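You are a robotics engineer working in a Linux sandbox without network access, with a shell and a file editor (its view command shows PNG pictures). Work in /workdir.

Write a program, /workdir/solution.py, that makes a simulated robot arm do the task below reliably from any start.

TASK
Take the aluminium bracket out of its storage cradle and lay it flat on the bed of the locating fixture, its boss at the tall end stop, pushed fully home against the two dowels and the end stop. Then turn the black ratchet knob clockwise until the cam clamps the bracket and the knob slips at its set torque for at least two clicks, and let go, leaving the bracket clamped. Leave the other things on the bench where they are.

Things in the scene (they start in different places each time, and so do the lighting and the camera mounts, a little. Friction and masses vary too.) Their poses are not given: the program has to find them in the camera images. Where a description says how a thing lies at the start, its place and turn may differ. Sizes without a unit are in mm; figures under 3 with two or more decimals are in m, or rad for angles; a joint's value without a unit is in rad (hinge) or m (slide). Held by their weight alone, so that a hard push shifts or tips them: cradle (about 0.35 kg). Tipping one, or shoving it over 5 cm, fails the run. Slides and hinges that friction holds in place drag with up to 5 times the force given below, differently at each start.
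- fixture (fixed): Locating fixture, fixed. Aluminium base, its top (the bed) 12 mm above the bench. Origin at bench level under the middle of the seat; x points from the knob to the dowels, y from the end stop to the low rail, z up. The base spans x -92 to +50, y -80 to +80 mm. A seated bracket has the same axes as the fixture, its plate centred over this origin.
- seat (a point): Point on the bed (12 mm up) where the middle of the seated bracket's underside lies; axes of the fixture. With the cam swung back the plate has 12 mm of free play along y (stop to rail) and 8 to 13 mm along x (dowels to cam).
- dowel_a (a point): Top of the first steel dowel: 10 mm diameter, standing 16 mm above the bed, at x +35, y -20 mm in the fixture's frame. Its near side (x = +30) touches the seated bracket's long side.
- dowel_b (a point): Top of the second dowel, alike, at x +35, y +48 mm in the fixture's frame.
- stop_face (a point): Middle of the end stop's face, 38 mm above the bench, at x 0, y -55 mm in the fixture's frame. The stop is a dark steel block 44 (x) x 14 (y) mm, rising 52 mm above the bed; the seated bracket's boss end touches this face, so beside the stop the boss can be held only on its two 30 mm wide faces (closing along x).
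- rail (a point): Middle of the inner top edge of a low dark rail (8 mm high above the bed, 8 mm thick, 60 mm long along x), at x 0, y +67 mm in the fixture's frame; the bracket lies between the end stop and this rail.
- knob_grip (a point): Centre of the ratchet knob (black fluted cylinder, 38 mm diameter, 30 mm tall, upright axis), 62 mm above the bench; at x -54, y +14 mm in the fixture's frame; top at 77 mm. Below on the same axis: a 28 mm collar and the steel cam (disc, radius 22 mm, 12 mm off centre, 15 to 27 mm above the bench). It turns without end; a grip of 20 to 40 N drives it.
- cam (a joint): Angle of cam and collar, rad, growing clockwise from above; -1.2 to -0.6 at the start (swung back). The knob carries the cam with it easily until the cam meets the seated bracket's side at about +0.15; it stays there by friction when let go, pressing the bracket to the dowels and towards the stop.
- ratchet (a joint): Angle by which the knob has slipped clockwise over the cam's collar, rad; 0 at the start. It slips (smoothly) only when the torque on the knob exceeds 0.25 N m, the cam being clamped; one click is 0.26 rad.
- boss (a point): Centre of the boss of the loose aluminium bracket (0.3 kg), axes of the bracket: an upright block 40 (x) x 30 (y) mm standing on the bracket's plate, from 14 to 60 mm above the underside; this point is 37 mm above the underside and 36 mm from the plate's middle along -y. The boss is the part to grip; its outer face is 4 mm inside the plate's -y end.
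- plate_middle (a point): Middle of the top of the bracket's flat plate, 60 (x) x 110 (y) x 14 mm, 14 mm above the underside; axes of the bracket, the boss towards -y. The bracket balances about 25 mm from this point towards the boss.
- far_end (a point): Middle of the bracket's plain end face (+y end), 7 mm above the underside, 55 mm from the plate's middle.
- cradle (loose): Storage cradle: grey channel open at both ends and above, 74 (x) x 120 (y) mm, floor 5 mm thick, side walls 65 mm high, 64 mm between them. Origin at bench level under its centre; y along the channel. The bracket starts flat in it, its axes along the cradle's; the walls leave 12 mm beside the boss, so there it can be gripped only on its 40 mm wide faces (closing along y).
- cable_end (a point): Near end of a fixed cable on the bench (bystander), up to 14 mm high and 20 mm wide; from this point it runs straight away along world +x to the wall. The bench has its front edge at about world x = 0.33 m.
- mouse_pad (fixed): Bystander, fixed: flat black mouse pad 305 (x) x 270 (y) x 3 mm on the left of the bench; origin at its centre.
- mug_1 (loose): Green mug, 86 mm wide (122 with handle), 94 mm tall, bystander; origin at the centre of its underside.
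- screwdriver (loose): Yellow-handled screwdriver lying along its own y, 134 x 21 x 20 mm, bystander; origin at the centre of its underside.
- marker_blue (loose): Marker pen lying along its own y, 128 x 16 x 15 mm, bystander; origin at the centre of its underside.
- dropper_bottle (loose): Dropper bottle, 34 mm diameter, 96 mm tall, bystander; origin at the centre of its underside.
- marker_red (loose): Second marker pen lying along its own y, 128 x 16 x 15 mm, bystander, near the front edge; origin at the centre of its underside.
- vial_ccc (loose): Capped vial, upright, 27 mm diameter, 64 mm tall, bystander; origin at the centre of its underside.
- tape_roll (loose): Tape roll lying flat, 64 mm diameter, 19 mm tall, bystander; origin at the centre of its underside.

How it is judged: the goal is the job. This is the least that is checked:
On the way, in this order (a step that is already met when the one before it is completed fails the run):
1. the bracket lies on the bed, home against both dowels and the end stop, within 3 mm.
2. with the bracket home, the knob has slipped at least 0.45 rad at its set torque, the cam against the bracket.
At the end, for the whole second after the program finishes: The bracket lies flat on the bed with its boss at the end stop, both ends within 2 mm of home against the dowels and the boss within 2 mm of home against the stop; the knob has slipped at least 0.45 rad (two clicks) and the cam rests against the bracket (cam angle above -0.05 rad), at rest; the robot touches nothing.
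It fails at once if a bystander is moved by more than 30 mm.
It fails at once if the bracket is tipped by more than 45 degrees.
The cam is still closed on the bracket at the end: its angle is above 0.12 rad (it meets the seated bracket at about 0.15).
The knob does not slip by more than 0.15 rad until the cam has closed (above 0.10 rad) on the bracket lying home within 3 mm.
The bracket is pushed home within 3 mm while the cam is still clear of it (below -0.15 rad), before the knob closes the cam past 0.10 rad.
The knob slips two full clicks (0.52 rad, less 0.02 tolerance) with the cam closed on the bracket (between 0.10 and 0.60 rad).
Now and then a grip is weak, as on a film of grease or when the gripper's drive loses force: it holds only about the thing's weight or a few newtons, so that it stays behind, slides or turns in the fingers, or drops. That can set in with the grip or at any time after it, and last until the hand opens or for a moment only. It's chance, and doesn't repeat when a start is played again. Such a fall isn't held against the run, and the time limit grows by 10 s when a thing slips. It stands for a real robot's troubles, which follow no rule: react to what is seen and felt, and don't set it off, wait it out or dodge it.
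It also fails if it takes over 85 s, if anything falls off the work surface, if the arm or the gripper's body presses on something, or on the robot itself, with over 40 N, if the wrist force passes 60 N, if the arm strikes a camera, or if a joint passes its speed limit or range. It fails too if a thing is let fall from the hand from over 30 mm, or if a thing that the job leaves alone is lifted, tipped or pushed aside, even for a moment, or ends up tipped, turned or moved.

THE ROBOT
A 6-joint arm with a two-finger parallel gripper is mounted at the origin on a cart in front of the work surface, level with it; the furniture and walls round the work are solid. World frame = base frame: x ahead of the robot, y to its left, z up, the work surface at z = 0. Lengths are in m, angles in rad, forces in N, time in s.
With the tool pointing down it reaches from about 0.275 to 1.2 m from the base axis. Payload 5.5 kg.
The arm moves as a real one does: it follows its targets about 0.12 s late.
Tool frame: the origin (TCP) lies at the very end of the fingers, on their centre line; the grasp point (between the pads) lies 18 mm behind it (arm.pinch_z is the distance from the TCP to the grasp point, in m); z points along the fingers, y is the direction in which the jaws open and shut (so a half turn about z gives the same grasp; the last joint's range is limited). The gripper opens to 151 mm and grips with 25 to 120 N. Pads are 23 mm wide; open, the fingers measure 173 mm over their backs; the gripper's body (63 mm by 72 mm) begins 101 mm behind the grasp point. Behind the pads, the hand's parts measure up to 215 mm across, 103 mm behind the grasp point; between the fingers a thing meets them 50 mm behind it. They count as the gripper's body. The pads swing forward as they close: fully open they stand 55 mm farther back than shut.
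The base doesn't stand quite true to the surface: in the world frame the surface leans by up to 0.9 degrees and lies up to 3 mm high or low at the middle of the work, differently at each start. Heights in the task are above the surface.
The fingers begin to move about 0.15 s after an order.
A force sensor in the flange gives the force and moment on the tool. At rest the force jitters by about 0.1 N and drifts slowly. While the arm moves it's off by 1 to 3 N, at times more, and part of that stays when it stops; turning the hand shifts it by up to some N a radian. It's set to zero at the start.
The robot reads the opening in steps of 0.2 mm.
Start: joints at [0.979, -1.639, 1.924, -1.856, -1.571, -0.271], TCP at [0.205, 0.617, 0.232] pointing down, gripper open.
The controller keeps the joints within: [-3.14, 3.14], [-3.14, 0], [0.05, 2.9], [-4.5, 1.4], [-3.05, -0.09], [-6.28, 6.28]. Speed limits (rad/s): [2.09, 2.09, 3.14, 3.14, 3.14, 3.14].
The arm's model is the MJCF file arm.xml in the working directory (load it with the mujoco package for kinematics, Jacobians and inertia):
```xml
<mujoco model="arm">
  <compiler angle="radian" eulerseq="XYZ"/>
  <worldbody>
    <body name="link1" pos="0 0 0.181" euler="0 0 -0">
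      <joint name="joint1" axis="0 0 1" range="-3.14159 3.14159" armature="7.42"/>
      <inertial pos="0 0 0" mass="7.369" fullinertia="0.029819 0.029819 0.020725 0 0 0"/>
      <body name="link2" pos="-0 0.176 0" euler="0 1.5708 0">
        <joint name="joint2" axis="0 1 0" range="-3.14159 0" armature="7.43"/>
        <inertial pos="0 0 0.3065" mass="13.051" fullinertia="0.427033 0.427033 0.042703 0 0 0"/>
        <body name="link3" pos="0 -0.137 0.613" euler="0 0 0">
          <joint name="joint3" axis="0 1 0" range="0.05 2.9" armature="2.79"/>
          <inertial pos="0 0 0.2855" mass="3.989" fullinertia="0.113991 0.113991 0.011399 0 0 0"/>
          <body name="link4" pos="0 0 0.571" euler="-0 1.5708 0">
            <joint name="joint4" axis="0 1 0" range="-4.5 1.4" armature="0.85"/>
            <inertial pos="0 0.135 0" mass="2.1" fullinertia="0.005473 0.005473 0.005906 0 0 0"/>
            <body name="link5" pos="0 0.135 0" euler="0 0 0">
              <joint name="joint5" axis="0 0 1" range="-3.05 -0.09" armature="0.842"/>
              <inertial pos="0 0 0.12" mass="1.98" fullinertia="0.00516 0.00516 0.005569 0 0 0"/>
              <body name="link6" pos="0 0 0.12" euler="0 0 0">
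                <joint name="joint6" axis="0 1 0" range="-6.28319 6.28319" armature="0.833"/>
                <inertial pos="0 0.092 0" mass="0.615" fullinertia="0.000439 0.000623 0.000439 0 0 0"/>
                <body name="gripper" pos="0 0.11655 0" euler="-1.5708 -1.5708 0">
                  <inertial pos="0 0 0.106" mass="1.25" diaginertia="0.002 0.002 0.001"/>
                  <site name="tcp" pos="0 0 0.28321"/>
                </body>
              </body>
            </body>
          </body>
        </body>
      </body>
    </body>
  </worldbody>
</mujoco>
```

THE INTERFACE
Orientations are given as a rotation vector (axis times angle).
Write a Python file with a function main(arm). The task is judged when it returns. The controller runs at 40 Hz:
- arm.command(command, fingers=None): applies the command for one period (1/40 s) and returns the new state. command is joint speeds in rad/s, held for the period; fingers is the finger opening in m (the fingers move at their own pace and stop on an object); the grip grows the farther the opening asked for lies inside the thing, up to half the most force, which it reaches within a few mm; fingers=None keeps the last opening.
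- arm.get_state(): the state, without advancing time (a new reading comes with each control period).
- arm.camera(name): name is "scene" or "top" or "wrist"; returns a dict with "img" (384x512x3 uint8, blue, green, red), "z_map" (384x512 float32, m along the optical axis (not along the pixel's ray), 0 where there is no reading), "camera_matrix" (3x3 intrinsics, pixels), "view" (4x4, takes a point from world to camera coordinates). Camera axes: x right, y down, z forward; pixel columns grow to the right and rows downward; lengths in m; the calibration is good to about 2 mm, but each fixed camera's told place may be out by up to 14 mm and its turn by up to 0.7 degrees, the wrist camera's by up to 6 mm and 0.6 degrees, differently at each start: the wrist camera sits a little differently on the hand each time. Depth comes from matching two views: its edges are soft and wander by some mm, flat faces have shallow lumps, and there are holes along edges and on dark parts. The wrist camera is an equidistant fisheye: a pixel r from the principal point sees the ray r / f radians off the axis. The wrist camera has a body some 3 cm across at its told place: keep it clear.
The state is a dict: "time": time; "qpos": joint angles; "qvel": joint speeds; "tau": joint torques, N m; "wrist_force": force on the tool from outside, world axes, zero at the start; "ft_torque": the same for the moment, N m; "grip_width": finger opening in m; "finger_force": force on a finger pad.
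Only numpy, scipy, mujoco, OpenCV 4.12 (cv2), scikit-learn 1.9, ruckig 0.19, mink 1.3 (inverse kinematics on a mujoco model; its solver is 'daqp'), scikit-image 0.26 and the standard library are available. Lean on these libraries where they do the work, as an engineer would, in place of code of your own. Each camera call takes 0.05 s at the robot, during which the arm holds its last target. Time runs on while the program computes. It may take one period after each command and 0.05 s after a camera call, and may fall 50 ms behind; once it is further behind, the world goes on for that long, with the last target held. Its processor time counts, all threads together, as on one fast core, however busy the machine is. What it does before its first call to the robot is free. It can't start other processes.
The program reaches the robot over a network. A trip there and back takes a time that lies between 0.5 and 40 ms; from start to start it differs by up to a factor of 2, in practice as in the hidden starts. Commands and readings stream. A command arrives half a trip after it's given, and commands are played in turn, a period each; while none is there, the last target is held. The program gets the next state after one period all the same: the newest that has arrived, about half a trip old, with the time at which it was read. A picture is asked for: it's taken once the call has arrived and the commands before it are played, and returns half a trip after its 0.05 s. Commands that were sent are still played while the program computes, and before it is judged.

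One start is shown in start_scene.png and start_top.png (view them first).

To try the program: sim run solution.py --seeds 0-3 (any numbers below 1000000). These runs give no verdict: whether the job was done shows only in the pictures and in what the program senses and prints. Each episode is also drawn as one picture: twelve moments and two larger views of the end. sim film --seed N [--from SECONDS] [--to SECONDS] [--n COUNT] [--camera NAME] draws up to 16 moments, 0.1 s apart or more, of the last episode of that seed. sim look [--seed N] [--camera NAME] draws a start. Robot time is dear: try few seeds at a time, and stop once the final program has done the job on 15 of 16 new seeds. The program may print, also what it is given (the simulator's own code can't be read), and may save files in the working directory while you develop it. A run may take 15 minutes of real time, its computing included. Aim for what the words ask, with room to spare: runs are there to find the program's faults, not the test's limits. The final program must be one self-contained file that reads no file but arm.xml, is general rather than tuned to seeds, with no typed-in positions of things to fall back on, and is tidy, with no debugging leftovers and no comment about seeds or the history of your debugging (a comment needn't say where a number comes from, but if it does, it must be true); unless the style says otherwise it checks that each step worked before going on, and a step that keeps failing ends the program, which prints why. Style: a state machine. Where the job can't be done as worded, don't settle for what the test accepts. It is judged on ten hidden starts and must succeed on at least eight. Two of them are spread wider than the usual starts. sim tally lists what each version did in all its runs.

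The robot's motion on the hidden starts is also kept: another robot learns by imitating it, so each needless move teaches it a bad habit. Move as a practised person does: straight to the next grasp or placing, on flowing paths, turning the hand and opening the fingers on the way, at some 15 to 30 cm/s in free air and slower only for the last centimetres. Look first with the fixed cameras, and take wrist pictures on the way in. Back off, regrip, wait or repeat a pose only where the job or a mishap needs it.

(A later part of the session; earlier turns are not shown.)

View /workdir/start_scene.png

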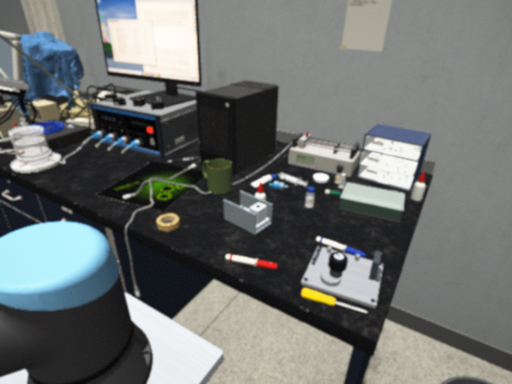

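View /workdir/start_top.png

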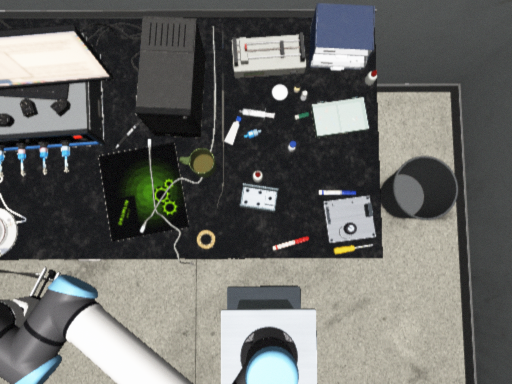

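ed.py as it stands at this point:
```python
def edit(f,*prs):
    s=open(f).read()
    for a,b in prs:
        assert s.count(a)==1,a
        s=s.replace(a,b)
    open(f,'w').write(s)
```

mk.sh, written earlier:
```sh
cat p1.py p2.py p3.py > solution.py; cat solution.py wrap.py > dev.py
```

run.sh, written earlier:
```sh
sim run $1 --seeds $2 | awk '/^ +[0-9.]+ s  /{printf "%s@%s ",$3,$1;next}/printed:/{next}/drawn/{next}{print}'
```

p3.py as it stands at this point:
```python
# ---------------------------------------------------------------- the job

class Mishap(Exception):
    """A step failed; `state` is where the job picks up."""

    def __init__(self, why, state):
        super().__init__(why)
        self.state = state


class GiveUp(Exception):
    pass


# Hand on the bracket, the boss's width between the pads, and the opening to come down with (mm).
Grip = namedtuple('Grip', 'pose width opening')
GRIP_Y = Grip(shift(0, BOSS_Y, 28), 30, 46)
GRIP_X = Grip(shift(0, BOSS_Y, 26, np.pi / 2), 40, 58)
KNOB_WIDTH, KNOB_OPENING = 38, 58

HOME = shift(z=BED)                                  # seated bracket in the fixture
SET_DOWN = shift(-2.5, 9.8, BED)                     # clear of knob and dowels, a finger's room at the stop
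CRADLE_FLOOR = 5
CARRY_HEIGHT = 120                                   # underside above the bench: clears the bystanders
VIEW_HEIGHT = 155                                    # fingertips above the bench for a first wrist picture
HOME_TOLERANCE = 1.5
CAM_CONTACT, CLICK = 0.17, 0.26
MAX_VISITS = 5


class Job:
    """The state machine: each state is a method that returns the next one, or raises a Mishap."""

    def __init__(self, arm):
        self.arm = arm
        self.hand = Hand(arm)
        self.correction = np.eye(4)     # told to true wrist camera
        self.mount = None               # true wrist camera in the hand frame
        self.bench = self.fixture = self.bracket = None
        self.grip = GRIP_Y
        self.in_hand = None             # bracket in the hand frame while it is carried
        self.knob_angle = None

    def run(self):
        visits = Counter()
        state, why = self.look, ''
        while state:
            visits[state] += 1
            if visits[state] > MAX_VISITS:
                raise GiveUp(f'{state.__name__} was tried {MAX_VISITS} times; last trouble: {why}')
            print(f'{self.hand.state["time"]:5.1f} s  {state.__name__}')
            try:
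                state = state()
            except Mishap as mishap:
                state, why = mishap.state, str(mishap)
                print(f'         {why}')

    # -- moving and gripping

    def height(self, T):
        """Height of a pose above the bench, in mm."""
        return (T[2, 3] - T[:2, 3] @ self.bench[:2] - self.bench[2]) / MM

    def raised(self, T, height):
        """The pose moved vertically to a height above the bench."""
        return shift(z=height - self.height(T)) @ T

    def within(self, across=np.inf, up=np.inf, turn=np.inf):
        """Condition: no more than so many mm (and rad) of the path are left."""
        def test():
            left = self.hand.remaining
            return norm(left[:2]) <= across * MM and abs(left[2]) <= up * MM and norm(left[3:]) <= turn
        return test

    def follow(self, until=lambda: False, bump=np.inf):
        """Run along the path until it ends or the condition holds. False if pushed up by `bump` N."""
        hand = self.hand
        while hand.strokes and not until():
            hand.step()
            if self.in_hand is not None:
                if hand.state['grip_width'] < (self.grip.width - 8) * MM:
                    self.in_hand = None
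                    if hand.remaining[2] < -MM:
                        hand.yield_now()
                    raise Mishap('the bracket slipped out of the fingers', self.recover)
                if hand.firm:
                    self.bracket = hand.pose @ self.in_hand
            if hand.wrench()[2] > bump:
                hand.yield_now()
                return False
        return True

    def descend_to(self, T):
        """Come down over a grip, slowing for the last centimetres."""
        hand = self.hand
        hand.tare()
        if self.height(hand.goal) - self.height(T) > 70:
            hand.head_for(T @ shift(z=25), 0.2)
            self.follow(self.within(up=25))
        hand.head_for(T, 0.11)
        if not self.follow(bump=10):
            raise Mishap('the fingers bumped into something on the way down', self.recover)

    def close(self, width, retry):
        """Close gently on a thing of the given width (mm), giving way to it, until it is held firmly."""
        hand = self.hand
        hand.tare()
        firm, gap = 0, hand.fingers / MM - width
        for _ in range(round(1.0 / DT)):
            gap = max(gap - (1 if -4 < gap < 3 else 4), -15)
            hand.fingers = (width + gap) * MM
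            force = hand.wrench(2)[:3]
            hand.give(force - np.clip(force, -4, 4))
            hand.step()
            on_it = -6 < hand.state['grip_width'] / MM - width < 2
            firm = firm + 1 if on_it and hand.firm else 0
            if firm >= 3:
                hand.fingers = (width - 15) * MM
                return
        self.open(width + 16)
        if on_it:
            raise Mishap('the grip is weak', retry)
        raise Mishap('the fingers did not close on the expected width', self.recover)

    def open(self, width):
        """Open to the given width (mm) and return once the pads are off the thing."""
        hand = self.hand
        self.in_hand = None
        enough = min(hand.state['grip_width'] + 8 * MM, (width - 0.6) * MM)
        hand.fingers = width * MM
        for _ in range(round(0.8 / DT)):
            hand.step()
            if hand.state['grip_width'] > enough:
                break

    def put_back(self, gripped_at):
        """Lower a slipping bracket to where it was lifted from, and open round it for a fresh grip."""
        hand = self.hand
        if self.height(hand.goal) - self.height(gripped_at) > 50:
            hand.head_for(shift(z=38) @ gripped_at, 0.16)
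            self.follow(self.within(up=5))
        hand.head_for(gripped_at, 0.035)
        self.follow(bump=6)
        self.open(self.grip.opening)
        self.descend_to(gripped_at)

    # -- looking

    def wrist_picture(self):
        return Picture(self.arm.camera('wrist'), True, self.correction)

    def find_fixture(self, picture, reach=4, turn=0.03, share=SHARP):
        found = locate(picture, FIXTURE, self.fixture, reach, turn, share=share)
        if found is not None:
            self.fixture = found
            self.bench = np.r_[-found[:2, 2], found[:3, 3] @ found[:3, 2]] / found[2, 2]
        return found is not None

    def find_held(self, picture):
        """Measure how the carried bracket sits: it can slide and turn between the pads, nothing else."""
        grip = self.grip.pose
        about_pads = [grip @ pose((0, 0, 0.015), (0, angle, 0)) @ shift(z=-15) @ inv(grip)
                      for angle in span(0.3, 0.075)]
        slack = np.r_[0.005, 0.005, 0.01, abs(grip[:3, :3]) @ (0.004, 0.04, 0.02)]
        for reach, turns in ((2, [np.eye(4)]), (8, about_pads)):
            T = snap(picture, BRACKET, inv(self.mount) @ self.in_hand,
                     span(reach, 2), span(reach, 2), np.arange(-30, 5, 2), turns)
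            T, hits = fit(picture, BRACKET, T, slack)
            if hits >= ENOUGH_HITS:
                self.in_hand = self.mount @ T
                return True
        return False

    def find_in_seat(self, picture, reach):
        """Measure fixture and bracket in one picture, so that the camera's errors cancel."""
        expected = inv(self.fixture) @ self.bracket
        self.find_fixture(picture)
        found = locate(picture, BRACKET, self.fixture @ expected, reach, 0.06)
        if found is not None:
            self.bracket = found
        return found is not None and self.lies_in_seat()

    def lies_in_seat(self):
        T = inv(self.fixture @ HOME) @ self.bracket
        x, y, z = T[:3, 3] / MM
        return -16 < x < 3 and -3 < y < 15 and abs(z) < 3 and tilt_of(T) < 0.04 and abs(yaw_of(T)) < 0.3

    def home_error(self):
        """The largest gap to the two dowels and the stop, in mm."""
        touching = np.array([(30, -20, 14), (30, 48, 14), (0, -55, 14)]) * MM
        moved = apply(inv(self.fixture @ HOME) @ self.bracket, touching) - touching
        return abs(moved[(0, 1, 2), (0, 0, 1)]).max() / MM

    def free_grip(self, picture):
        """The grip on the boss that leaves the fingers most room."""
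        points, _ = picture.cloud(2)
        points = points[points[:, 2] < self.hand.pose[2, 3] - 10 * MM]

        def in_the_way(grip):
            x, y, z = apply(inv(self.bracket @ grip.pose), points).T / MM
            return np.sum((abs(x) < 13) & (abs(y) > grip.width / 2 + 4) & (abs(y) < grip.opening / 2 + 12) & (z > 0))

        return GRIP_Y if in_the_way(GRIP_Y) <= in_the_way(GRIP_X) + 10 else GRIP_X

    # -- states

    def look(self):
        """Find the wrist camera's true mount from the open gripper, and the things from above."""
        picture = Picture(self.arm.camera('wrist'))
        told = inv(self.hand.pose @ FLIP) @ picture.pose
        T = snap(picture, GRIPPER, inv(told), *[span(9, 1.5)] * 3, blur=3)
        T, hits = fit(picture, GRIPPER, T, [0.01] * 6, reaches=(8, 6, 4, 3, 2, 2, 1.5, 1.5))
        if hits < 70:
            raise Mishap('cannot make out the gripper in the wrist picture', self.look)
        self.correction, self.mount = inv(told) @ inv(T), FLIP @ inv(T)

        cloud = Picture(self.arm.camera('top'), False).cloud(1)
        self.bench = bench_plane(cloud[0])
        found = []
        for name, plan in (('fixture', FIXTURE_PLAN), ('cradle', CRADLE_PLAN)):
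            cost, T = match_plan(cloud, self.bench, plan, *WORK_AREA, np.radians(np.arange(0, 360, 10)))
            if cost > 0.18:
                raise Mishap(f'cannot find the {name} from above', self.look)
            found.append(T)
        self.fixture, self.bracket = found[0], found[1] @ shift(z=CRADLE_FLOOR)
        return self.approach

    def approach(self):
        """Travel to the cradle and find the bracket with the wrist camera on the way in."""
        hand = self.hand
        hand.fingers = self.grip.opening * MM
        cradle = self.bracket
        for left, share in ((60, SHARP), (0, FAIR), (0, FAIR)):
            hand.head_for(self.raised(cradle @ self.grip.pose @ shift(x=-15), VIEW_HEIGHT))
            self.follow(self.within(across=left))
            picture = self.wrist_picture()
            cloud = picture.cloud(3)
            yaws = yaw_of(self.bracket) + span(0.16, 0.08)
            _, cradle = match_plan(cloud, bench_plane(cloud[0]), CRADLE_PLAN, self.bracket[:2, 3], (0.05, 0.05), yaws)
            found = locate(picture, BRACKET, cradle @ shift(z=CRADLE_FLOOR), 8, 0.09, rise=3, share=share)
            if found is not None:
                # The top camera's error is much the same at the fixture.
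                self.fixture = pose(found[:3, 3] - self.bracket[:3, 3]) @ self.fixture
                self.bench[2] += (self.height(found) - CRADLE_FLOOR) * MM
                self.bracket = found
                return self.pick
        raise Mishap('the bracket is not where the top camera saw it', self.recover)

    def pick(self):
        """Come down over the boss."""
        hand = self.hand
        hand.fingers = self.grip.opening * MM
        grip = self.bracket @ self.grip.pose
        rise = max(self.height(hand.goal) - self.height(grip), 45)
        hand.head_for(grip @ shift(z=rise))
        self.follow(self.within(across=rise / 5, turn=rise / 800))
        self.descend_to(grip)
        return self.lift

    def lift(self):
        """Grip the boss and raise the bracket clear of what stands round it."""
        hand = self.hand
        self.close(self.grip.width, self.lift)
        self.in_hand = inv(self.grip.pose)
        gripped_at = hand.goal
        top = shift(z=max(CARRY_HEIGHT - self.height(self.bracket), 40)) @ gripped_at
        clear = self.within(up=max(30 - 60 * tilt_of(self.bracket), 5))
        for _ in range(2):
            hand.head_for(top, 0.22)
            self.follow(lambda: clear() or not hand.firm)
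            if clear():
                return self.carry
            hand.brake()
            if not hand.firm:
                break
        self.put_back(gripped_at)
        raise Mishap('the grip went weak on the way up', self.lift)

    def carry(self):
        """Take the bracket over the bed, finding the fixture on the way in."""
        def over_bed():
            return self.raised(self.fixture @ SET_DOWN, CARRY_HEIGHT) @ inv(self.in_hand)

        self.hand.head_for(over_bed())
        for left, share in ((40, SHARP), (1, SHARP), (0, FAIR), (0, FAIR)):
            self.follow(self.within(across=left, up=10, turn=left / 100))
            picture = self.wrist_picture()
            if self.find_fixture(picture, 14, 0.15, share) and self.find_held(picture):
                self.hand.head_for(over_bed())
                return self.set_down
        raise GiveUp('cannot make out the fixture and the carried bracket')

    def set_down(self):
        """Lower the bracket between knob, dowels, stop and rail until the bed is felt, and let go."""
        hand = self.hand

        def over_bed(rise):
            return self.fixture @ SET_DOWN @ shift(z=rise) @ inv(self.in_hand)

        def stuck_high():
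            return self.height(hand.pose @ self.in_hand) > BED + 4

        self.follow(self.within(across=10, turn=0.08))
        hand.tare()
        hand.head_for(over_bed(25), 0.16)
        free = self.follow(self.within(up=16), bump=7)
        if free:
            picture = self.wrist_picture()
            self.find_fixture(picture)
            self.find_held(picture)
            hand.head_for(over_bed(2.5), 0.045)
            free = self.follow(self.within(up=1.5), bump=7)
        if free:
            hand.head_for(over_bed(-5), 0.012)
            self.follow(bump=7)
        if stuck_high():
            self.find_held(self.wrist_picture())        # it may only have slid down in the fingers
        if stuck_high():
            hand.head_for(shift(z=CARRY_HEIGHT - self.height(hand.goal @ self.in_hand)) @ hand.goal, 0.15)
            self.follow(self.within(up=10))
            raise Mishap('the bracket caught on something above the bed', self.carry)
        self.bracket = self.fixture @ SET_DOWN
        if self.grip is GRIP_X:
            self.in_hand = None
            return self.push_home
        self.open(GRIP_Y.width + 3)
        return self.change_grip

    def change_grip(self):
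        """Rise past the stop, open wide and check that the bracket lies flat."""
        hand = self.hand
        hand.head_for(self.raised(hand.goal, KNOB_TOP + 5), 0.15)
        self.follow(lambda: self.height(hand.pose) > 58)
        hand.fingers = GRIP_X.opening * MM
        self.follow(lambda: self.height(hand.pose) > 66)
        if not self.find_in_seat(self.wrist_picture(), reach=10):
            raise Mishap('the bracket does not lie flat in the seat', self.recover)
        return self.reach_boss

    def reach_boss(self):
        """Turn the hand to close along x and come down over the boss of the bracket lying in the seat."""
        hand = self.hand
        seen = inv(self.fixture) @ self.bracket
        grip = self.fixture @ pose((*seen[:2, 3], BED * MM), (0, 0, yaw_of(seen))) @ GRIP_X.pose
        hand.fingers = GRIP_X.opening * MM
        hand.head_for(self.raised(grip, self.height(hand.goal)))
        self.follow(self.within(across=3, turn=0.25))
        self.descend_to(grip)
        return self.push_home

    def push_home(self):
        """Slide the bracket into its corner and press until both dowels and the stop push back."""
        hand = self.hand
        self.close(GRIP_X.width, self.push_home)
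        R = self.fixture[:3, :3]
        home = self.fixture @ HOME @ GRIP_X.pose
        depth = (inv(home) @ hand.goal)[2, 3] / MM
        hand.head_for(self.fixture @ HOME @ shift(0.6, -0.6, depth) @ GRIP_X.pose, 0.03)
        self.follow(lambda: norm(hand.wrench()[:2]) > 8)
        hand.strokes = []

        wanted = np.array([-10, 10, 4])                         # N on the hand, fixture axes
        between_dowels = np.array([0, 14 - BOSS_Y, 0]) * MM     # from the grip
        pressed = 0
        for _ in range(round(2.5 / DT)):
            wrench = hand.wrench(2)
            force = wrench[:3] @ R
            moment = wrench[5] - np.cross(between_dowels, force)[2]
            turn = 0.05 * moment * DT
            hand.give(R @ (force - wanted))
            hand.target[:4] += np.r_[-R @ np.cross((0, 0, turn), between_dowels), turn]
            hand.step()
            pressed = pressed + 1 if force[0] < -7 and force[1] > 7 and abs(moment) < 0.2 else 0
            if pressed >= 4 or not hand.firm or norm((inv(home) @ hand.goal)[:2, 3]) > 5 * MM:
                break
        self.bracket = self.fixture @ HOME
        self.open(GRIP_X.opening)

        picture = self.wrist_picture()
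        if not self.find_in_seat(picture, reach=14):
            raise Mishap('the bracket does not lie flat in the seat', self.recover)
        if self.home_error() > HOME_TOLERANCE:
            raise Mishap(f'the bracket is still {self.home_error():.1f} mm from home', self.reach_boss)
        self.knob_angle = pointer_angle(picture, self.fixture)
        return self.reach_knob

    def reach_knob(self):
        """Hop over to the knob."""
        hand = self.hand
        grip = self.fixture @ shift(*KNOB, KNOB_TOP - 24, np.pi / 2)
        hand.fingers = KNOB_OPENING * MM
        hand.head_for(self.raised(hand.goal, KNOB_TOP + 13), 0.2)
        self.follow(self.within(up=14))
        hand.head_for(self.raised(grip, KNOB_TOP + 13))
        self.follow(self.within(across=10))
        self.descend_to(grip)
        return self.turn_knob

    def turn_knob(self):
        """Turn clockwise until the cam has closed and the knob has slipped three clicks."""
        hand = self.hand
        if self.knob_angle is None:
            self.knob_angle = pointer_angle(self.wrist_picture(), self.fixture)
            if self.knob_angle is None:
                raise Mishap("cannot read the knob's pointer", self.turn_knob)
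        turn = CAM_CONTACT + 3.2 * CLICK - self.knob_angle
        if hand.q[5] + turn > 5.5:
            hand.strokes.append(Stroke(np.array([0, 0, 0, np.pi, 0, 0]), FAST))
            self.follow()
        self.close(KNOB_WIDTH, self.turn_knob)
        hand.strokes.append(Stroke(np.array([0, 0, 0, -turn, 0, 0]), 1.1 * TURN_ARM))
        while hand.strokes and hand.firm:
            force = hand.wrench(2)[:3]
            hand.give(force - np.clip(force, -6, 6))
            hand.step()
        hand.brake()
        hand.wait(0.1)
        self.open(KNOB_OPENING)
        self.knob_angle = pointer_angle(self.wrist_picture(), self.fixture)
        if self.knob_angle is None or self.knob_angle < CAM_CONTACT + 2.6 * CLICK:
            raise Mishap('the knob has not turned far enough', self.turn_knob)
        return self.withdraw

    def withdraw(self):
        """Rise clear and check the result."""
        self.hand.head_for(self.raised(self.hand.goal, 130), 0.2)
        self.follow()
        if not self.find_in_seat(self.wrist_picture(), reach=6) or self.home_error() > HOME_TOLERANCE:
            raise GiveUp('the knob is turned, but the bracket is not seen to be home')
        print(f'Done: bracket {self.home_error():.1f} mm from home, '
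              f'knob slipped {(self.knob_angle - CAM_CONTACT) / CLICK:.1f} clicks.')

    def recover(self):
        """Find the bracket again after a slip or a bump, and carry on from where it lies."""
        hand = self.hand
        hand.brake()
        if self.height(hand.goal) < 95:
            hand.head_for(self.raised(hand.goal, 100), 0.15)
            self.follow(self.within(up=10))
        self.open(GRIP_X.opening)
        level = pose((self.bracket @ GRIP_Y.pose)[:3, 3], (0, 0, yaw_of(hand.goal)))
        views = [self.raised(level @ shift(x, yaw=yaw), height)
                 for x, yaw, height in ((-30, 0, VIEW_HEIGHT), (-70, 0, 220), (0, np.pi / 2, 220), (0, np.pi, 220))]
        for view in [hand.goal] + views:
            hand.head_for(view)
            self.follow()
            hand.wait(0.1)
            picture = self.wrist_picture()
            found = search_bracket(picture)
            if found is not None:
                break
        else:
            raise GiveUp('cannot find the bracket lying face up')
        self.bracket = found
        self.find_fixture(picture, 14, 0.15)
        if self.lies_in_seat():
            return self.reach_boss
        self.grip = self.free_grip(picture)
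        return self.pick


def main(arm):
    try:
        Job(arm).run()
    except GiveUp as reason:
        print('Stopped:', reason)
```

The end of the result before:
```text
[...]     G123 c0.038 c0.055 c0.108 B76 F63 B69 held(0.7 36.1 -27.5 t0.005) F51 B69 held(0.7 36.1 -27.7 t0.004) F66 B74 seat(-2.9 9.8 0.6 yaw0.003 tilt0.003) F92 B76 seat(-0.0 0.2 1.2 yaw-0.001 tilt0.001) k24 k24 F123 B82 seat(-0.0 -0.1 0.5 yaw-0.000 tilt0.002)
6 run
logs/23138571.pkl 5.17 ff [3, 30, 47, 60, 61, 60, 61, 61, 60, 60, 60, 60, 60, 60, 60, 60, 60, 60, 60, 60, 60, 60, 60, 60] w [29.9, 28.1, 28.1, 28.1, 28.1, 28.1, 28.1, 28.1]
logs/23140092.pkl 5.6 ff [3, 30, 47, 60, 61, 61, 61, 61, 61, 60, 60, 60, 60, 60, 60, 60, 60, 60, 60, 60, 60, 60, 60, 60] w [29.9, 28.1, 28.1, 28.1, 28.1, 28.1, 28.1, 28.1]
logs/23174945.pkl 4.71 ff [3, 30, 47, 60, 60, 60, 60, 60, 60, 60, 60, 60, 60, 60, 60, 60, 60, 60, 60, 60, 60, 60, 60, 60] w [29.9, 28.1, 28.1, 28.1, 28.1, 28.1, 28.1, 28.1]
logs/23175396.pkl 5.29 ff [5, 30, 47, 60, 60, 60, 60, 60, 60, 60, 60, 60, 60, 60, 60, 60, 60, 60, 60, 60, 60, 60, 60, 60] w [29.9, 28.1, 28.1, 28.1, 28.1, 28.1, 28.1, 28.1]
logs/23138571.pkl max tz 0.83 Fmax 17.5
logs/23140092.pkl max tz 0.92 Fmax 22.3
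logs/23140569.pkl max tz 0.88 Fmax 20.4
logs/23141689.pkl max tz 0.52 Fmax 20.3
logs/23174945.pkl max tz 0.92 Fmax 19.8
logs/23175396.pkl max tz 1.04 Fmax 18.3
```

```bash
cd /workdir; python - <<'E'
from ed import edit
edit('p3.py',('abs(z) < 3 and','abs(z) < 4 and'))
E
sh mk.sh; mv logs/* old/
sed "s/^SCEN=None/SCEN=('carry',0.45,.0302)/" dev.py > inj.py; cat >> inj.py <<'E'
_fg=Job.free_grip
def _g(self,p): print('  free grip would be',_fg(self,p).width);return GRIP_X
Job.free_grip=_g
E
sh run.sh inj.py 14
cp dev.py inj2.py; cat >> inj2.py <<'E'
_good=SET_DOWN;SET_DOWN=shift(3,9.8,BED);_c=Job.carry;_k=[0]
def carry(self):
    global SET_DOWN
    _k[0]+=1
    if _k[0]>1: SET_DOWN=_good
    return _c(self)
Job.carry=carry
E
sh run.sh inj2.py 25
```

```text
seed 14: ran (21.22 s, 0.29 s of it while the program computed)
  peaks (forces smoothed over 0.04 s; joint_speed as a share of its limit): {'wrist_N': 24.28, 'joint_speed': 0.74}
look@0.0 approach@0.0 pick@3.8 lift@5.2 carry@6.2        INJECT 6.675
             the bracket slipped out of the fingers
recover@7.2       free grip would be 30
pick@7.8 lift@9.9 carry@10.9 set_down@11.7 push_home@13.4 reach_knob@14.6 turn_knob@16.3 withdraw@19.0     Done: bracket 0.3 mm from home, knob slipped 3.3 clicks.
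    log logs/23235896.pkl
    G122 c0.042 c0.071 c0.123 B44 B76 B0 B76 B76 B76 B76 B0 B76 B76 B37 B0 B0 B76 B0 B0 B0 B76 B38 B0 B0 B0 B76 B0 B38 F88 seat(-19.4 -157.1 -11.9 yaw-0.227 tilt0.003) F81 B75 held(36.0 -0.2 -26.1 t0.005) F98 B76 held(35.9 -0.2 -26.2 t0.005) F95 B73 seat(-0.0 0.3 1.9 yaw-0.000 tilt0.005) k23 k23 F116 B76 seat(0.2 -0.1 1.3 yaw-0.001 tilt0.004)
1 run
seed 25: ran (21.32 s, 0.23 s of it while the program computed)
  peaks (forces smoothed over 0.04 s; joint_speed as a share of its limit): {'wrist_N': 24.19, 'joint_speed': 0.63}
look@0.0 approach@0.0 pick@3.1 lift@4.5 carry@5.5 set_down@6.5              the bracket caught on something above the bed
carry@8.7 set_down@8.7 change_grip@10.6 reach_boss@11.1 push_home@12.8 reach_knob@14.6 turn_knob@16.4 withdraw@19.1     Done: bracket 0.0 mm from home, knob slipped 3.2 clicks.
    log logs/23281178.pkl
    G124 c0.063 c0.057 c0.117 B74 F78 B67 held(0.0 35.6 -28.7 t0.006) F57 B68 held(0.0 35.6 -28.6 t0.008) B68 held(0.9 35.7 -28.5 t0.014) F45 B70 held(0.0 35.6 -28.6 t0.008) F53 B68 held(-0.0 35.6 -28.6 t0.008) F69 B77 seat(-3.1 9.9 1.0 yaw-0.002 tilt0.006) F94 B75 seat(-0.1 0.2 1.7 yaw-0.002 tilt0.008) k24 k24 F118 B81 seat(-0.0 -0.1 1.3 yaw-0.000 tilt0.005)
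1 run
```

```bash
cd /workdir; awk 'length>118{print FILENAME": "FNR": "length}' solution.py; python -m pyflakes solution.py 2>/dev/null; sed -n '/^# -* moving/,$p' solution.py
```

```text
# ---------------------------------------------------------------- moving

FLIP = np.diag([1.0, -1, -1, 1])    # hand frame (at the TCP, z up) to tool frame
FAST = 0.28                         # m/s in free air
TURN_ARM = 0.14                     # m of path that one rad of turn counts for
JOINT_SPEEDS = 0.85 * np.array([2.09, 2.09, 3.14, 3.14, 3.14, 3.14])


class Stroke:
    """A jerk-limited straight move. Strokes that overlap in time add up to a rounded path."""

    def __init__(self, delta, speed):
        self.delta, self.time, self.done = delta, 0.0, 0.0
        self.length = max(norm(delta[:3]), TURN_ARM * norm(delta[3:]), 1e-6)
        limits = ruckig.InputParameter(1)
        limits.target_position = [self.length]
        limits.max_velocity, limits.max_acceleration, limits.max_jerk = [speed], [0.8], [5.0]
        self.profile = ruckig.Trajectory(1)
        ruckig.Ruckig(1).calculate(limits, self.profile)

    def advance(self, dt):
        self.time = min(self.time + dt, self.profile.duration)
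        before, self.done = self.done, self.profile.at_time(self.time)[0][0] / self.length
        return self.delta * (self.done - before)


class Hand:
    """Cartesian control of the hand. Targets are (x, y, z, yaw, lean about x, lean about y)."""

    def __init__(self, arm):
        self.model = mujoco.MjModel.from_xml_path('arm.xml')
        self.data = mujoco.MjData(self.model)
        self.arm = arm
        self.state = arm.get_state()
        self.q = self.state['qpos'].copy()
        self.target = self.coordinates(self.pose, 0.0)
        self.strokes = []
        self.fingers = None
        self.wrenches = deque([np.zeros(6)], maxlen=6)
        self.zero = np.zeros(6)
        self.squeezes = deque([0.0], maxlen=2)

    @staticmethod
    def coordinates(T, near_yaw):
        axis = np.cross((0, 0, 1), T[:3, 2])
        lean = axis / np.sinc(tilt_of(T) / np.pi)
        return np.r_[T[:3, 3], near_yaw + wrap(yaw_of(T) - near_yaw), lean[:2]]

    @staticmethod
    def pose_of(target):
        return pose(target[:3], (*target[4:], 0)) @ shift(yaw=target[3])

    def forward(self, q):
        self.data.qpos[:] = q
        mujoco.mj_kinematics(self.model, self.data)
        T = pose(self.data.site_xpos[0])
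        T[:3, :3] = self.data.site_xmat[0].reshape(3, 3)
        return T @ FLIP

    def inverse(self, T):
        q, J = self.q.copy(), np.zeros((6, 6))
        for _ in range(2):
            now = self.forward(q)
            mujoco.mj_comPos(self.model, self.data)
            mujoco.mj_jacSite(self.model, self.data, J[:3], J[3:], 0)
            turn = Rotation.from_matrix(T[:3, :3] @ now[:3, :3].T).as_rotvec()
            q += np.linalg.solve(J, np.r_[T[:3, 3] - now[:3, 3], turn])
        return q

    @property
    def pose(self):
        return self.forward(self.state['qpos'])

    @property
    def remaining(self):
        return sum((s.delta * (1 - s.done) for s in self.strokes), np.zeros(6))

    @property
    def goal(self):
        return self.pose_of(self.target + self.remaining)

    @property
    def firm(self):
        """Whether the fingers press on something with most of their force."""
        return max(self.squeezes) > 35

    def wrench(self, periods=1):
        """Force and moment since the last tare, averaged over the latest periods."""
        return np.mean(list(self.wrenches)[-periods:], 0) - self.zero

    def tare(self):
        self.zero = np.mean(self.wrenches, 0)

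    def head_for(self, T, speed=FAST):
        """Add the stroke that makes the path end at T."""
        end = self.target + self.remaining
        delta = self.coordinates(T, end[3]) - end
        delta[3] -= 2 * np.pi * np.trunc((end[3] + delta[3]) / 5.0)     # keep the last joint in range
        self.strokes.append(Stroke(delta, speed))

    def step(self, pace=1.0):
        for stroke in self.strokes:
            self.target = self.target + stroke.advance(pace * DT)
        self.strokes = [s for s in self.strokes if s.time < s.profile.duration]
        speeds = (self.inverse(self.pose_of(self.target)) - self.q) / DT
        speeds /= max(1, (abs(speeds) / JOINT_SPEEDS).max())
        self.q += speeds * DT
        self.state = self.arm.command(speeds, self.fingers)
        self.wrenches.append(np.r_[self.state['wrist_force'], self.state['ft_torque']])
        self.squeezes.append(self.state['finger_force'])

    def wait(self, seconds):
        for _ in range(round(seconds / DT)):
            self.step()

    def brake(self):
        """Come smoothly to rest on the path."""
        for pace in np.linspace(1, 0, 10)[1:-1]:
            if self.strokes:
                self.step(pace)
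        self.strokes = []

    def yield_now(self):
        """Give up the path and stay where the hand is. A brief pull back cancels the arm's lag."""
        self.strokes = []
        here = self.coordinates(self.pose, self.target[3])
        self.target = here + 0.5 * (here - self.target)
        self.step()
        self.step()
        self.target = here

    def give(self, force):
        """Move the target along a force, for one period."""
        self.target[:3] += np.clip(0.3 * MM * force, -0.008, 0.008) * DT


# ---------------------------------------------------------------- the job

class Mishap(Exception):
    """A step failed; `state` is where the job picks up."""

    def __init__(self, why, state):
        super().__init__(why)
        self.state = state


class GiveUp(Exception):
    pass


# Hand on the bracket, the boss's width between the pads, and the opening to come down with (mm).
Grip = namedtuple('Grip', 'pose width opening')
GRIP_Y = Grip(shift(0, BOSS_Y, 28), 30, 46)
GRIP_X = Grip(shift(0, BOSS_Y, 26, np.pi / 2), 40, 58)
KNOB_WIDTH, KNOB_OPENING = 38, 58

HOME = shift(z=BED)                                  # seated bracket in the fixture
SET_DOWN = shift(-2.5, 9.8, BED)                     # clear of knob and dowels, a finger's room at the stop
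CRADLE_FLOOR = 5
CARRY_HEIGHT = 120                                   # underside above the bench: clears the bystanders
VIEW_HEIGHT = 155                                    # fingertips above the bench for a first wrist picture
HOME_TOLERANCE = 1.5
CAM_CONTACT, CLICK = 0.17, 0.26
MAX_VISITS = 5


class Job:
    """The state machine: each state is a method that returns the next one, or raises a Mishap."""

    def __init__(self, arm):
        self.arm = arm
        self.hand = Hand(arm)
        self.correction = np.eye(4)     # told to true wrist camera
        self.mount = None               # true wrist camera in the hand frame
        self.bench = self.fixture = self.bracket = None
        self.grip = GRIP_Y
        self.in_hand = None             # bracket in the hand frame while it is carried
        self.knob_angle = None

    def run(self):
        visits = Counter()
        state, why = self.look, ''
        while state:
            visits[state] += 1
            if visits[state] > MAX_VISITS:
                raise GiveUp(f'{state.__name__} was tried {MAX_VISITS} times; last trouble: {why}')
            print(f'{self.hand.state["time"]:5.1f} s  {state.__name__}')
            try:
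                state = state()
            except Mishap as mishap:
                state, why = mishap.state, str(mishap)
                print(f'         {why}')

    # -- moving and gripping

    def height(self, T):
        """Height of a pose above the bench, in mm."""
        return (T[2, 3] - T[:2, 3] @ self.bench[:2] - self.bench[2]) / MM

    def raised(self, T, height):
        """The pose moved vertically to a height above the bench."""
        return shift(z=height - self.height(T)) @ T

    def within(self, across=np.inf, up=np.inf, turn=np.inf):
        """Condition: no more than so many mm (and rad) of the path are left."""
        def test():
            left = self.hand.remaining
            return norm(left[:2]) <= across * MM and abs(left[2]) <= up * MM and norm(left[3:]) <= turn
        return test

    def follow(self, until=lambda: False, bump=np.inf):
        """Run along the path until it ends or the condition holds. False if pushed up by `bump` N."""
        hand = self.hand
        while hand.strokes and not until():
            hand.step()
            if self.in_hand is not None:
                if hand.state['grip_width'] < (self.grip.width - 8) * MM:
                    self.in_hand = None
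                    if hand.remaining[2] < -MM:
                        hand.yield_now()
                    raise Mishap('the bracket slipped out of the fingers', self.recover)
                if hand.firm:
                    self.bracket = hand.pose @ self.in_hand
            if hand.wrench()[2] > bump:
                hand.yield_now()
                return False
        return True

    def descend_to(self, T):
        """Come down over a grip, slowing for the last centimetres."""
        hand = self.hand
        hand.tare()
        if self.height(hand.goal) - self.height(T) > 70:
            hand.head_for(T @ shift(z=25), 0.2)
            self.follow(self.within(up=25))
        hand.head_for(T, 0.11)
        if not self.follow(bump=10):
            raise Mishap('the fingers bumped into something on the way down', self.recover)

    def close(self, width, retry):
        """Close gently on a thing of the given width (mm), giving way to it, until it is held firmly."""
        hand = self.hand
        hand.tare()
        firm, gap = 0, hand.fingers / MM - width
        for _ in range(round(1.0 / DT)):
            gap = max(gap - (1 if -4 < gap < 3 else 4), -15)
            hand.fingers = (width + gap) * MM
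            force = hand.wrench(2)[:3]
            hand.give(force - np.clip(force, -4, 4))
            hand.step()
            on_it = -6 < hand.state['grip_width'] / MM - width < 2
            firm = firm + 1 if on_it and hand.firm else 0
            if firm >= 3:
                hand.fingers = (width - 15) * MM
                return
        self.open(width + 16)
        if on_it:
            raise Mishap('the grip is weak', retry)
        raise Mishap('the fingers did not close on the expected width', self.recover)

    def open(self, width):
        """Open to the given width (mm) and return once the pads are off the thing."""
        hand = self.hand
        self.in_hand = None
        enough = min(hand.state['grip_width'] + 8 * MM, (width - 0.6) * MM)
        hand.fingers = width * MM
        for _ in range(round(0.8 / DT)):
            hand.step()
            if hand.state['grip_width'] > enough:
                break

    def put_back(self, gripped_at):
        """Lower a slipping bracket to where it was lifted from, and open round it for a fresh grip."""
        hand = self.hand
        if self.height(hand.goal) - self.height(gripped_at) > 50:
            hand.head_for(shift(z=38) @ gripped_at, 0.16)
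            self.follow(self.within(up=5))
        hand.head_for(gripped_at, 0.035)
        self.follow(bump=6)
        self.open(self.grip.opening)
        self.descend_to(gripped_at)

    # -- looking

    def wrist_picture(self):
        return Picture(self.arm.camera('wrist'), True, self.correction)

    def find_fixture(self, picture, reach=4, turn=0.03, share=SHARP):
        found = locate(picture, FIXTURE, self.fixture, reach, turn, share=share)
        if found is not None:
            self.fixture = found
            self.bench = np.r_[-found[:2, 2], found[:3, 3] @ found[:3, 2]] / found[2, 2]
        return found is not None

    def find_held(self, picture):
        """Measure how the carried bracket sits: it can slide and turn between the pads, nothing else."""
        grip = self.grip.pose
        about_pads = [grip @ pose((0, 0, 0.015), (0, angle, 0)) @ shift(z=-15) @ inv(grip)
                      for angle in span(0.3, 0.075)]
        slack = np.r_[0.005, 0.005, 0.01, abs(grip[:3, :3]) @ (0.004, 0.04, 0.02)]
        for reach, turns in ((2, [np.eye(4)]), (8, about_pads)):
            T = snap(picture, BRACKET, inv(self.mount) @ self.in_hand,
                     span(reach, 2), span(reach, 2), np.arange(-30, 5, 2), turns)
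            T, hits = fit(picture, BRACKET, T, slack)
            if hits >= ENOUGH_HITS:
                self.in_hand = self.mount @ T
                return True
        return False

    def find_in_seat(self, picture, reach):
        """Measure fixture and bracket in one picture, so that the camera's errors cancel."""
        expected = inv(self.fixture) @ self.bracket
        self.find_fixture(picture)
        found = locate(picture, BRACKET, self.fixture @ expected, reach, 0.06)
        if found is not None:
            self.bracket = found
        return found is not None and self.lies_in_seat()

    def lies_in_seat(self):
        T = inv(self.fixture @ HOME) @ self.bracket
        x, y, z = T[:3, 3] / MM
        return -16 < x < 3 and -3 < y < 15 and abs(z) < 4 and tilt_of(T) < 0.04 and abs(yaw_of(T)) < 0.3

    def home_error(self):
        """The largest gap to the two dowels and the stop, in mm."""
        touching = np.array([(30, -20, 14), (30, 48, 14), (0, -55, 14)]) * MM
        moved = apply(inv(self.fixture @ HOME) @ self.bracket, touching) - touching
        return abs(moved[(0, 1, 2), (0, 0, 1)]).max() / MM

    def free_grip(self, picture):
        """The grip on the boss that leaves the fingers most room."""
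        points, _ = picture.cloud(2)
        points = points[points[:, 2] < self.hand.pose[2, 3] - 10 * MM]

        def in_the_way(grip):
            x, y, z = apply(inv(self.bracket @ grip.pose), points).T / MM
            return np.sum((abs(x) < 13) & (abs(y) > grip.width / 2 + 4) & (abs(y) < grip.opening / 2 + 12) & (z > 0))

        return GRIP_Y if in_the_way(GRIP_Y) <= in_the_way(GRIP_X) + 10 else GRIP_X

    # -- states

    def look(self):
        """Find the wrist camera's true mount from the open gripper, and the things from above."""
        picture = Picture(self.arm.camera('wrist'))
        told = inv(self.hand.pose @ FLIP) @ picture.pose
        T = snap(picture, GRIPPER, inv(told), *[span(9, 1.5)] * 3, blur=3)
        T, hits = fit(picture, GRIPPER, T, [0.01] * 6, reaches=(8, 6, 4, 3, 2, 2, 1.5, 1.5))
        if hits < 70:
            raise Mishap('cannot make out the gripper in the wrist picture', self.look)
        self.correction, self.mount = inv(told) @ inv(T), FLIP @ inv(T)

        cloud = Picture(self.arm.camera('top'), False).cloud(1)
        self.bench = bench_plane(cloud[0])
        found = []
        for name, plan in (('fixture', FIXTURE_PLAN), ('cradle', CRADLE_PLAN)):
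            cost, T = match_plan(cloud, self.bench, plan, *WORK_AREA, np.radians(np.arange(0, 360, 10)))
            if cost > 0.18:
                raise Mishap(f'cannot find the {name} from above', self.look)
            found.append(T)
        self.fixture, self.bracket = found[0], found[1] @ shift(z=CRADLE_FLOOR)
        return self.approach

    def approach(self):
        """Travel to the cradle and find the bracket with the wrist camera on the way in."""
        hand = self.hand
        hand.fingers = self.grip.opening * MM
        cradle = self.bracket
        for left, share in ((60, SHARP), (0, FAIR), (0, FAIR)):
            hand.head_for(self.raised(cradle @ self.grip.pose @ shift(x=-15), VIEW_HEIGHT))
            self.follow(self.within(across=left))
            picture = self.wrist_picture()
            cloud = picture.cloud(3)
            yaws = yaw_of(self.bracket) + span(0.16, 0.08)
            _, cradle = match_plan(cloud, bench_plane(cloud[0]), CRADLE_PLAN, self.bracket[:2, 3], (0.05, 0.05), yaws)
            found = locate(picture, BRACKET, cradle @ shift(z=CRADLE_FLOOR), 8, 0.09, rise=3, share=share)
            if found is not None:
                # The top camera's error is much the same at the fixture.
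                self.fixture = pose(found[:3, 3] - self.bracket[:3, 3]) @ self.fixture
                self.bench[2] += (self.height(found) - CRADLE_FLOOR) * MM
                self.bracket = found
                return self.pick
        raise Mishap('the bracket is not where the top camera saw it', self.recover)

    def pick(self):
        """Come down over the boss."""
        hand = self.hand
        hand.fingers = self.grip.opening * MM
        grip = self.bracket @ self.grip.pose
        rise = max(self.height(hand.goal) - self.height(grip), 45)
        hand.head_for(grip @ shift(z=rise))
        self.follow(self.within(across=rise / 5, turn=rise / 800))
        self.descend_to(grip)
        return self.lift

    def lift(self):
        """Grip the boss and raise the bracket clear of what stands round it."""
        hand = self.hand
        self.close(self.grip.width, self.lift)
        self.in_hand = inv(self.grip.pose)
        gripped_at = hand.goal
        top = shift(z=max(CARRY_HEIGHT - self.height(self.bracket), 40)) @ gripped_at
        clear = self.within(up=max(30 - 60 * tilt_of(self.bracket), 5))
        for _ in range(2):
            hand.head_for(top, 0.22)
            self.follow(lambda: clear() or not hand.firm)
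            if clear():
                return self.carry
            hand.brake()
            if not hand.firm:
                break
        self.put_back(gripped_at)
        raise Mishap('the grip went weak on the way up', self.lift)

    def carry(self):
        """Take the bracket over the bed, finding the fixture on the way in."""
        def over_bed():
            return self.raised(self.fixture @ SET_DOWN, CARRY_HEIGHT) @ inv(self.in_hand)

        self.hand.head_for(over_bed())
        for left, share in ((40, SHARP), (1, SHARP), (0, FAIR), (0, FAIR)):
            self.follow(self.within(across=left, up=10, turn=left / 100))
            picture = self.wrist_picture()
            if self.find_fixture(picture, 14, 0.15, share) and self.find_held(picture):
                self.hand.head_for(over_bed())
                return self.set_down
        raise GiveUp('cannot make out the fixture and the carried bracket')

    def set_down(self):
        """Lower the bracket between knob, dowels, stop and rail until the bed is felt, and let go."""
        hand = self.hand

        def over_bed(rise):
            return self.fixture @ SET_DOWN @ shift(z=rise) @ inv(self.in_hand)

        def stuck_high():
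            return self.height(hand.pose @ self.in_hand) > BED + 4

        self.follow(self.within(across=10, turn=0.08))
        hand.tare()
        hand.head_for(over_bed(25), 0.16)
        free = self.follow(self.within(up=16), bump=7)
        if free:
            picture = self.wrist_picture()
            self.find_fixture(picture)
            self.find_held(picture)
            hand.head_for(over_bed(2.5), 0.045)
            free = self.follow(self.within(up=1.5), bump=7)
        if free:
            hand.head_for(over_bed(-5), 0.012)
            self.follow(bump=7)
        if stuck_high():
            self.find_held(self.wrist_picture())        # it may only have slid down in the fingers
        if stuck_high():
            hand.head_for(shift(z=CARRY_HEIGHT - self.height(hand.goal @ self.in_hand)) @ hand.goal, 0.15)
            self.follow(self.within(up=10))
            raise Mishap('the bracket caught on something above the bed', self.carry)
        self.bracket = self.fixture @ SET_DOWN
        if self.grip is GRIP_X:
            self.in_hand = None
            return self.push_home
        self.open(GRIP_Y.width + 3)
        return self.change_grip

    def change_grip(self):
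        """Rise past the stop, open wide and check that the bracket lies flat."""
        hand = self.hand
        hand.head_for(self.raised(hand.goal, KNOB_TOP + 5), 0.15)
        self.follow(lambda: self.height(hand.pose) > 58)
        hand.fingers = GRIP_X.opening * MM
        self.follow(lambda: self.height(hand.pose) > 66)
        if not self.find_in_seat(self.wrist_picture(), reach=10):
            raise Mishap('the bracket does not lie flat in the seat', self.recover)
        return self.reach_boss

    def reach_boss(self):
        """Turn the hand to close along x and come down over the boss of the bracket lying in the seat."""
        hand = self.hand
        seen = inv(self.fixture) @ self.bracket
        grip = self.fixture @ pose((*seen[:2, 3], BED * MM), (0, 0, yaw_of(seen))) @ GRIP_X.pose
        hand.fingers = GRIP_X.opening * MM
        hand.head_for(self.raised(grip, self.height(hand.goal)))
        self.follow(self.within(across=3, turn=0.25))
        self.descend_to(grip)
        return self.push_home

    def push_home(self):
        """Slide the bracket into its corner and press until both dowels and the stop push back."""
        hand = self.hand
        self.close(GRIP_X.width, self.push_home)
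        R = self.fixture[:3, :3]
        home = self.fixture @ HOME @ GRIP_X.pose
        depth = (inv(home) @ hand.goal)[2, 3] / MM
        hand.head_for(self.fixture @ HOME @ shift(0.6, -0.6, depth) @ GRIP_X.pose, 0.03)
        self.follow(lambda: norm(hand.wrench()[:2]) > 8)
        hand.strokes = []

        wanted = np.array([-10, 10, 4])                         # N on the hand, fixture axes
        between_dowels = np.array([0, 14 - BOSS_Y, 0]) * MM     # from the grip
        pressed = 0
        for _ in range(round(2.5 / DT)):
            wrench = hand.wrench(2)
            force = wrench[:3] @ R
            moment = wrench[5] - np.cross(between_dowels, force)[2]
            turn = 0.05 * moment * DT
            hand.give(R @ (force - wanted))
            hand.target[:4] += np.r_[-R @ np.cross((0, 0, turn), between_dowels), turn]
            hand.step()
            pressed = pressed + 1 if force[0] < -7 and force[1] > 7 and abs(moment) < 0.2 else 0
            if pressed >= 4 or not hand.firm or norm((inv(home) @ hand.goal)[:2, 3]) > 5 * MM:
                break
        self.bracket = self.fixture @ HOME
        self.open(GRIP_X.opening)

        picture = self.wrist_picture()
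        if not self.find_in_seat(picture, reach=14):
            raise Mishap('the bracket does not lie flat in the seat', self.recover)
        if self.home_error() > HOME_TOLERANCE:
            raise Mishap(f'the bracket is still {self.home_error():.1f} mm from home', self.reach_boss)
        self.knob_angle = pointer_angle(picture, self.fixture)
        return self.reach_knob

    def reach_knob(self):
        """Hop over to the knob."""
        hand = self.hand
        grip = self.fixture @ shift(*KNOB, KNOB_TOP - 24, np.pi / 2)
        hand.fingers = KNOB_OPENING * MM
        hand.head_for(self.raised(hand.goal, KNOB_TOP + 13), 0.2)
        self.follow(self.within(up=14))
        hand.head_for(self.raised(grip, KNOB_TOP + 13))
        self.follow(self.within(across=10))
        self.descend_to(grip)
        return self.turn_knob

    def turn_knob(self):
        """Turn clockwise until the cam has closed and the knob has slipped three clicks."""
        hand = self.hand
        if self.knob_angle is None:
            self.knob_angle = pointer_angle(self.wrist_picture(), self.fixture)
            if self.knob_angle is None:
                raise Mishap("cannot read the knob's pointer", self.turn_knob)
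        turn = CAM_CONTACT + 3.2 * CLICK - self.knob_angle
        if hand.q[5] + turn > 5.5:
            hand.strokes.append(Stroke(np.array([0, 0, 0, np.pi, 0, 0]), FAST))
            self.follow()
        self.close(KNOB_WIDTH, self.turn_knob)
        hand.strokes.append(Stroke(np.array([0, 0, 0, -turn, 0, 0]), 1.1 * TURN_ARM))
        while hand.strokes and hand.firm:
            force = hand.wrench(2)[:3]
            hand.give(force - np.clip(force, -6, 6))
            hand.step()
        hand.brake()
        hand.wait(0.1)
        self.open(KNOB_OPENING)
        self.knob_angle = pointer_angle(self.wrist_picture(), self.fixture)
        if self.knob_angle is None or self.knob_angle < CAM_CONTACT + 2.6 * CLICK:
            raise Mishap('the knob has not turned far enough', self.turn_knob)
        return self.withdraw

    def withdraw(self):
        """Rise clear and check the result."""
        self.hand.head_for(self.raised(self.hand.goal, 130), 0.2)
        self.follow()
        if not self.find_in_seat(self.wrist_picture(), reach=6) or self.home_error() > HOME_TOLERANCE:
            raise GiveUp('the knob is turned, but the bracket is not seen to be home')
        print(f'Done: bracket {self.home_error():.1f} mm from home, '
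              f'knob slipped {(self.knob_angle - CAM_CONTACT) / CLICK:.1f} clicks.')

    def recover(self):
        """Find the bracket again after a slip or a bump, and carry on from where it lies."""
        hand = self.hand
        hand.brake()
        if self.height(hand.goal) < 95:
            hand.head_for(self.raised(hand.goal, 100), 0.15)
            self.follow(self.within(up=10))
        self.open(GRIP_X.opening)
        level = pose((self.bracket @ GRIP_Y.pose)[:3, 3], (0, 0, yaw_of(hand.goal)))
        views = [self.raised(level @ shift(x, yaw=yaw), height)
                 for x, yaw, height in ((-30, 0, VIEW_HEIGHT), (-70, 0, 220), (0, np.pi / 2, 220), (0, np.pi, 220))]
        for view in [hand.goal] + views:
            hand.head_for(view)
            self.follow()
            hand.wait(0.1)
            picture = self.wrist_picture()
            found = search_bracket(picture)
            if found is not None:
                break
        else:
            raise GiveUp('cannot find the bracket lying face up')
        self.bracket = found
        self.find_fixture(picture, 14, 0.15)
        if self.lies_in_seat():
            return self.reach_boss
        self.grip = self.free_grip(picture)
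        return self.pick


def main(arm):
    try:
        Job(arm).run()
    except GiveUp as reason:
        print('Stopped:', reason)
```

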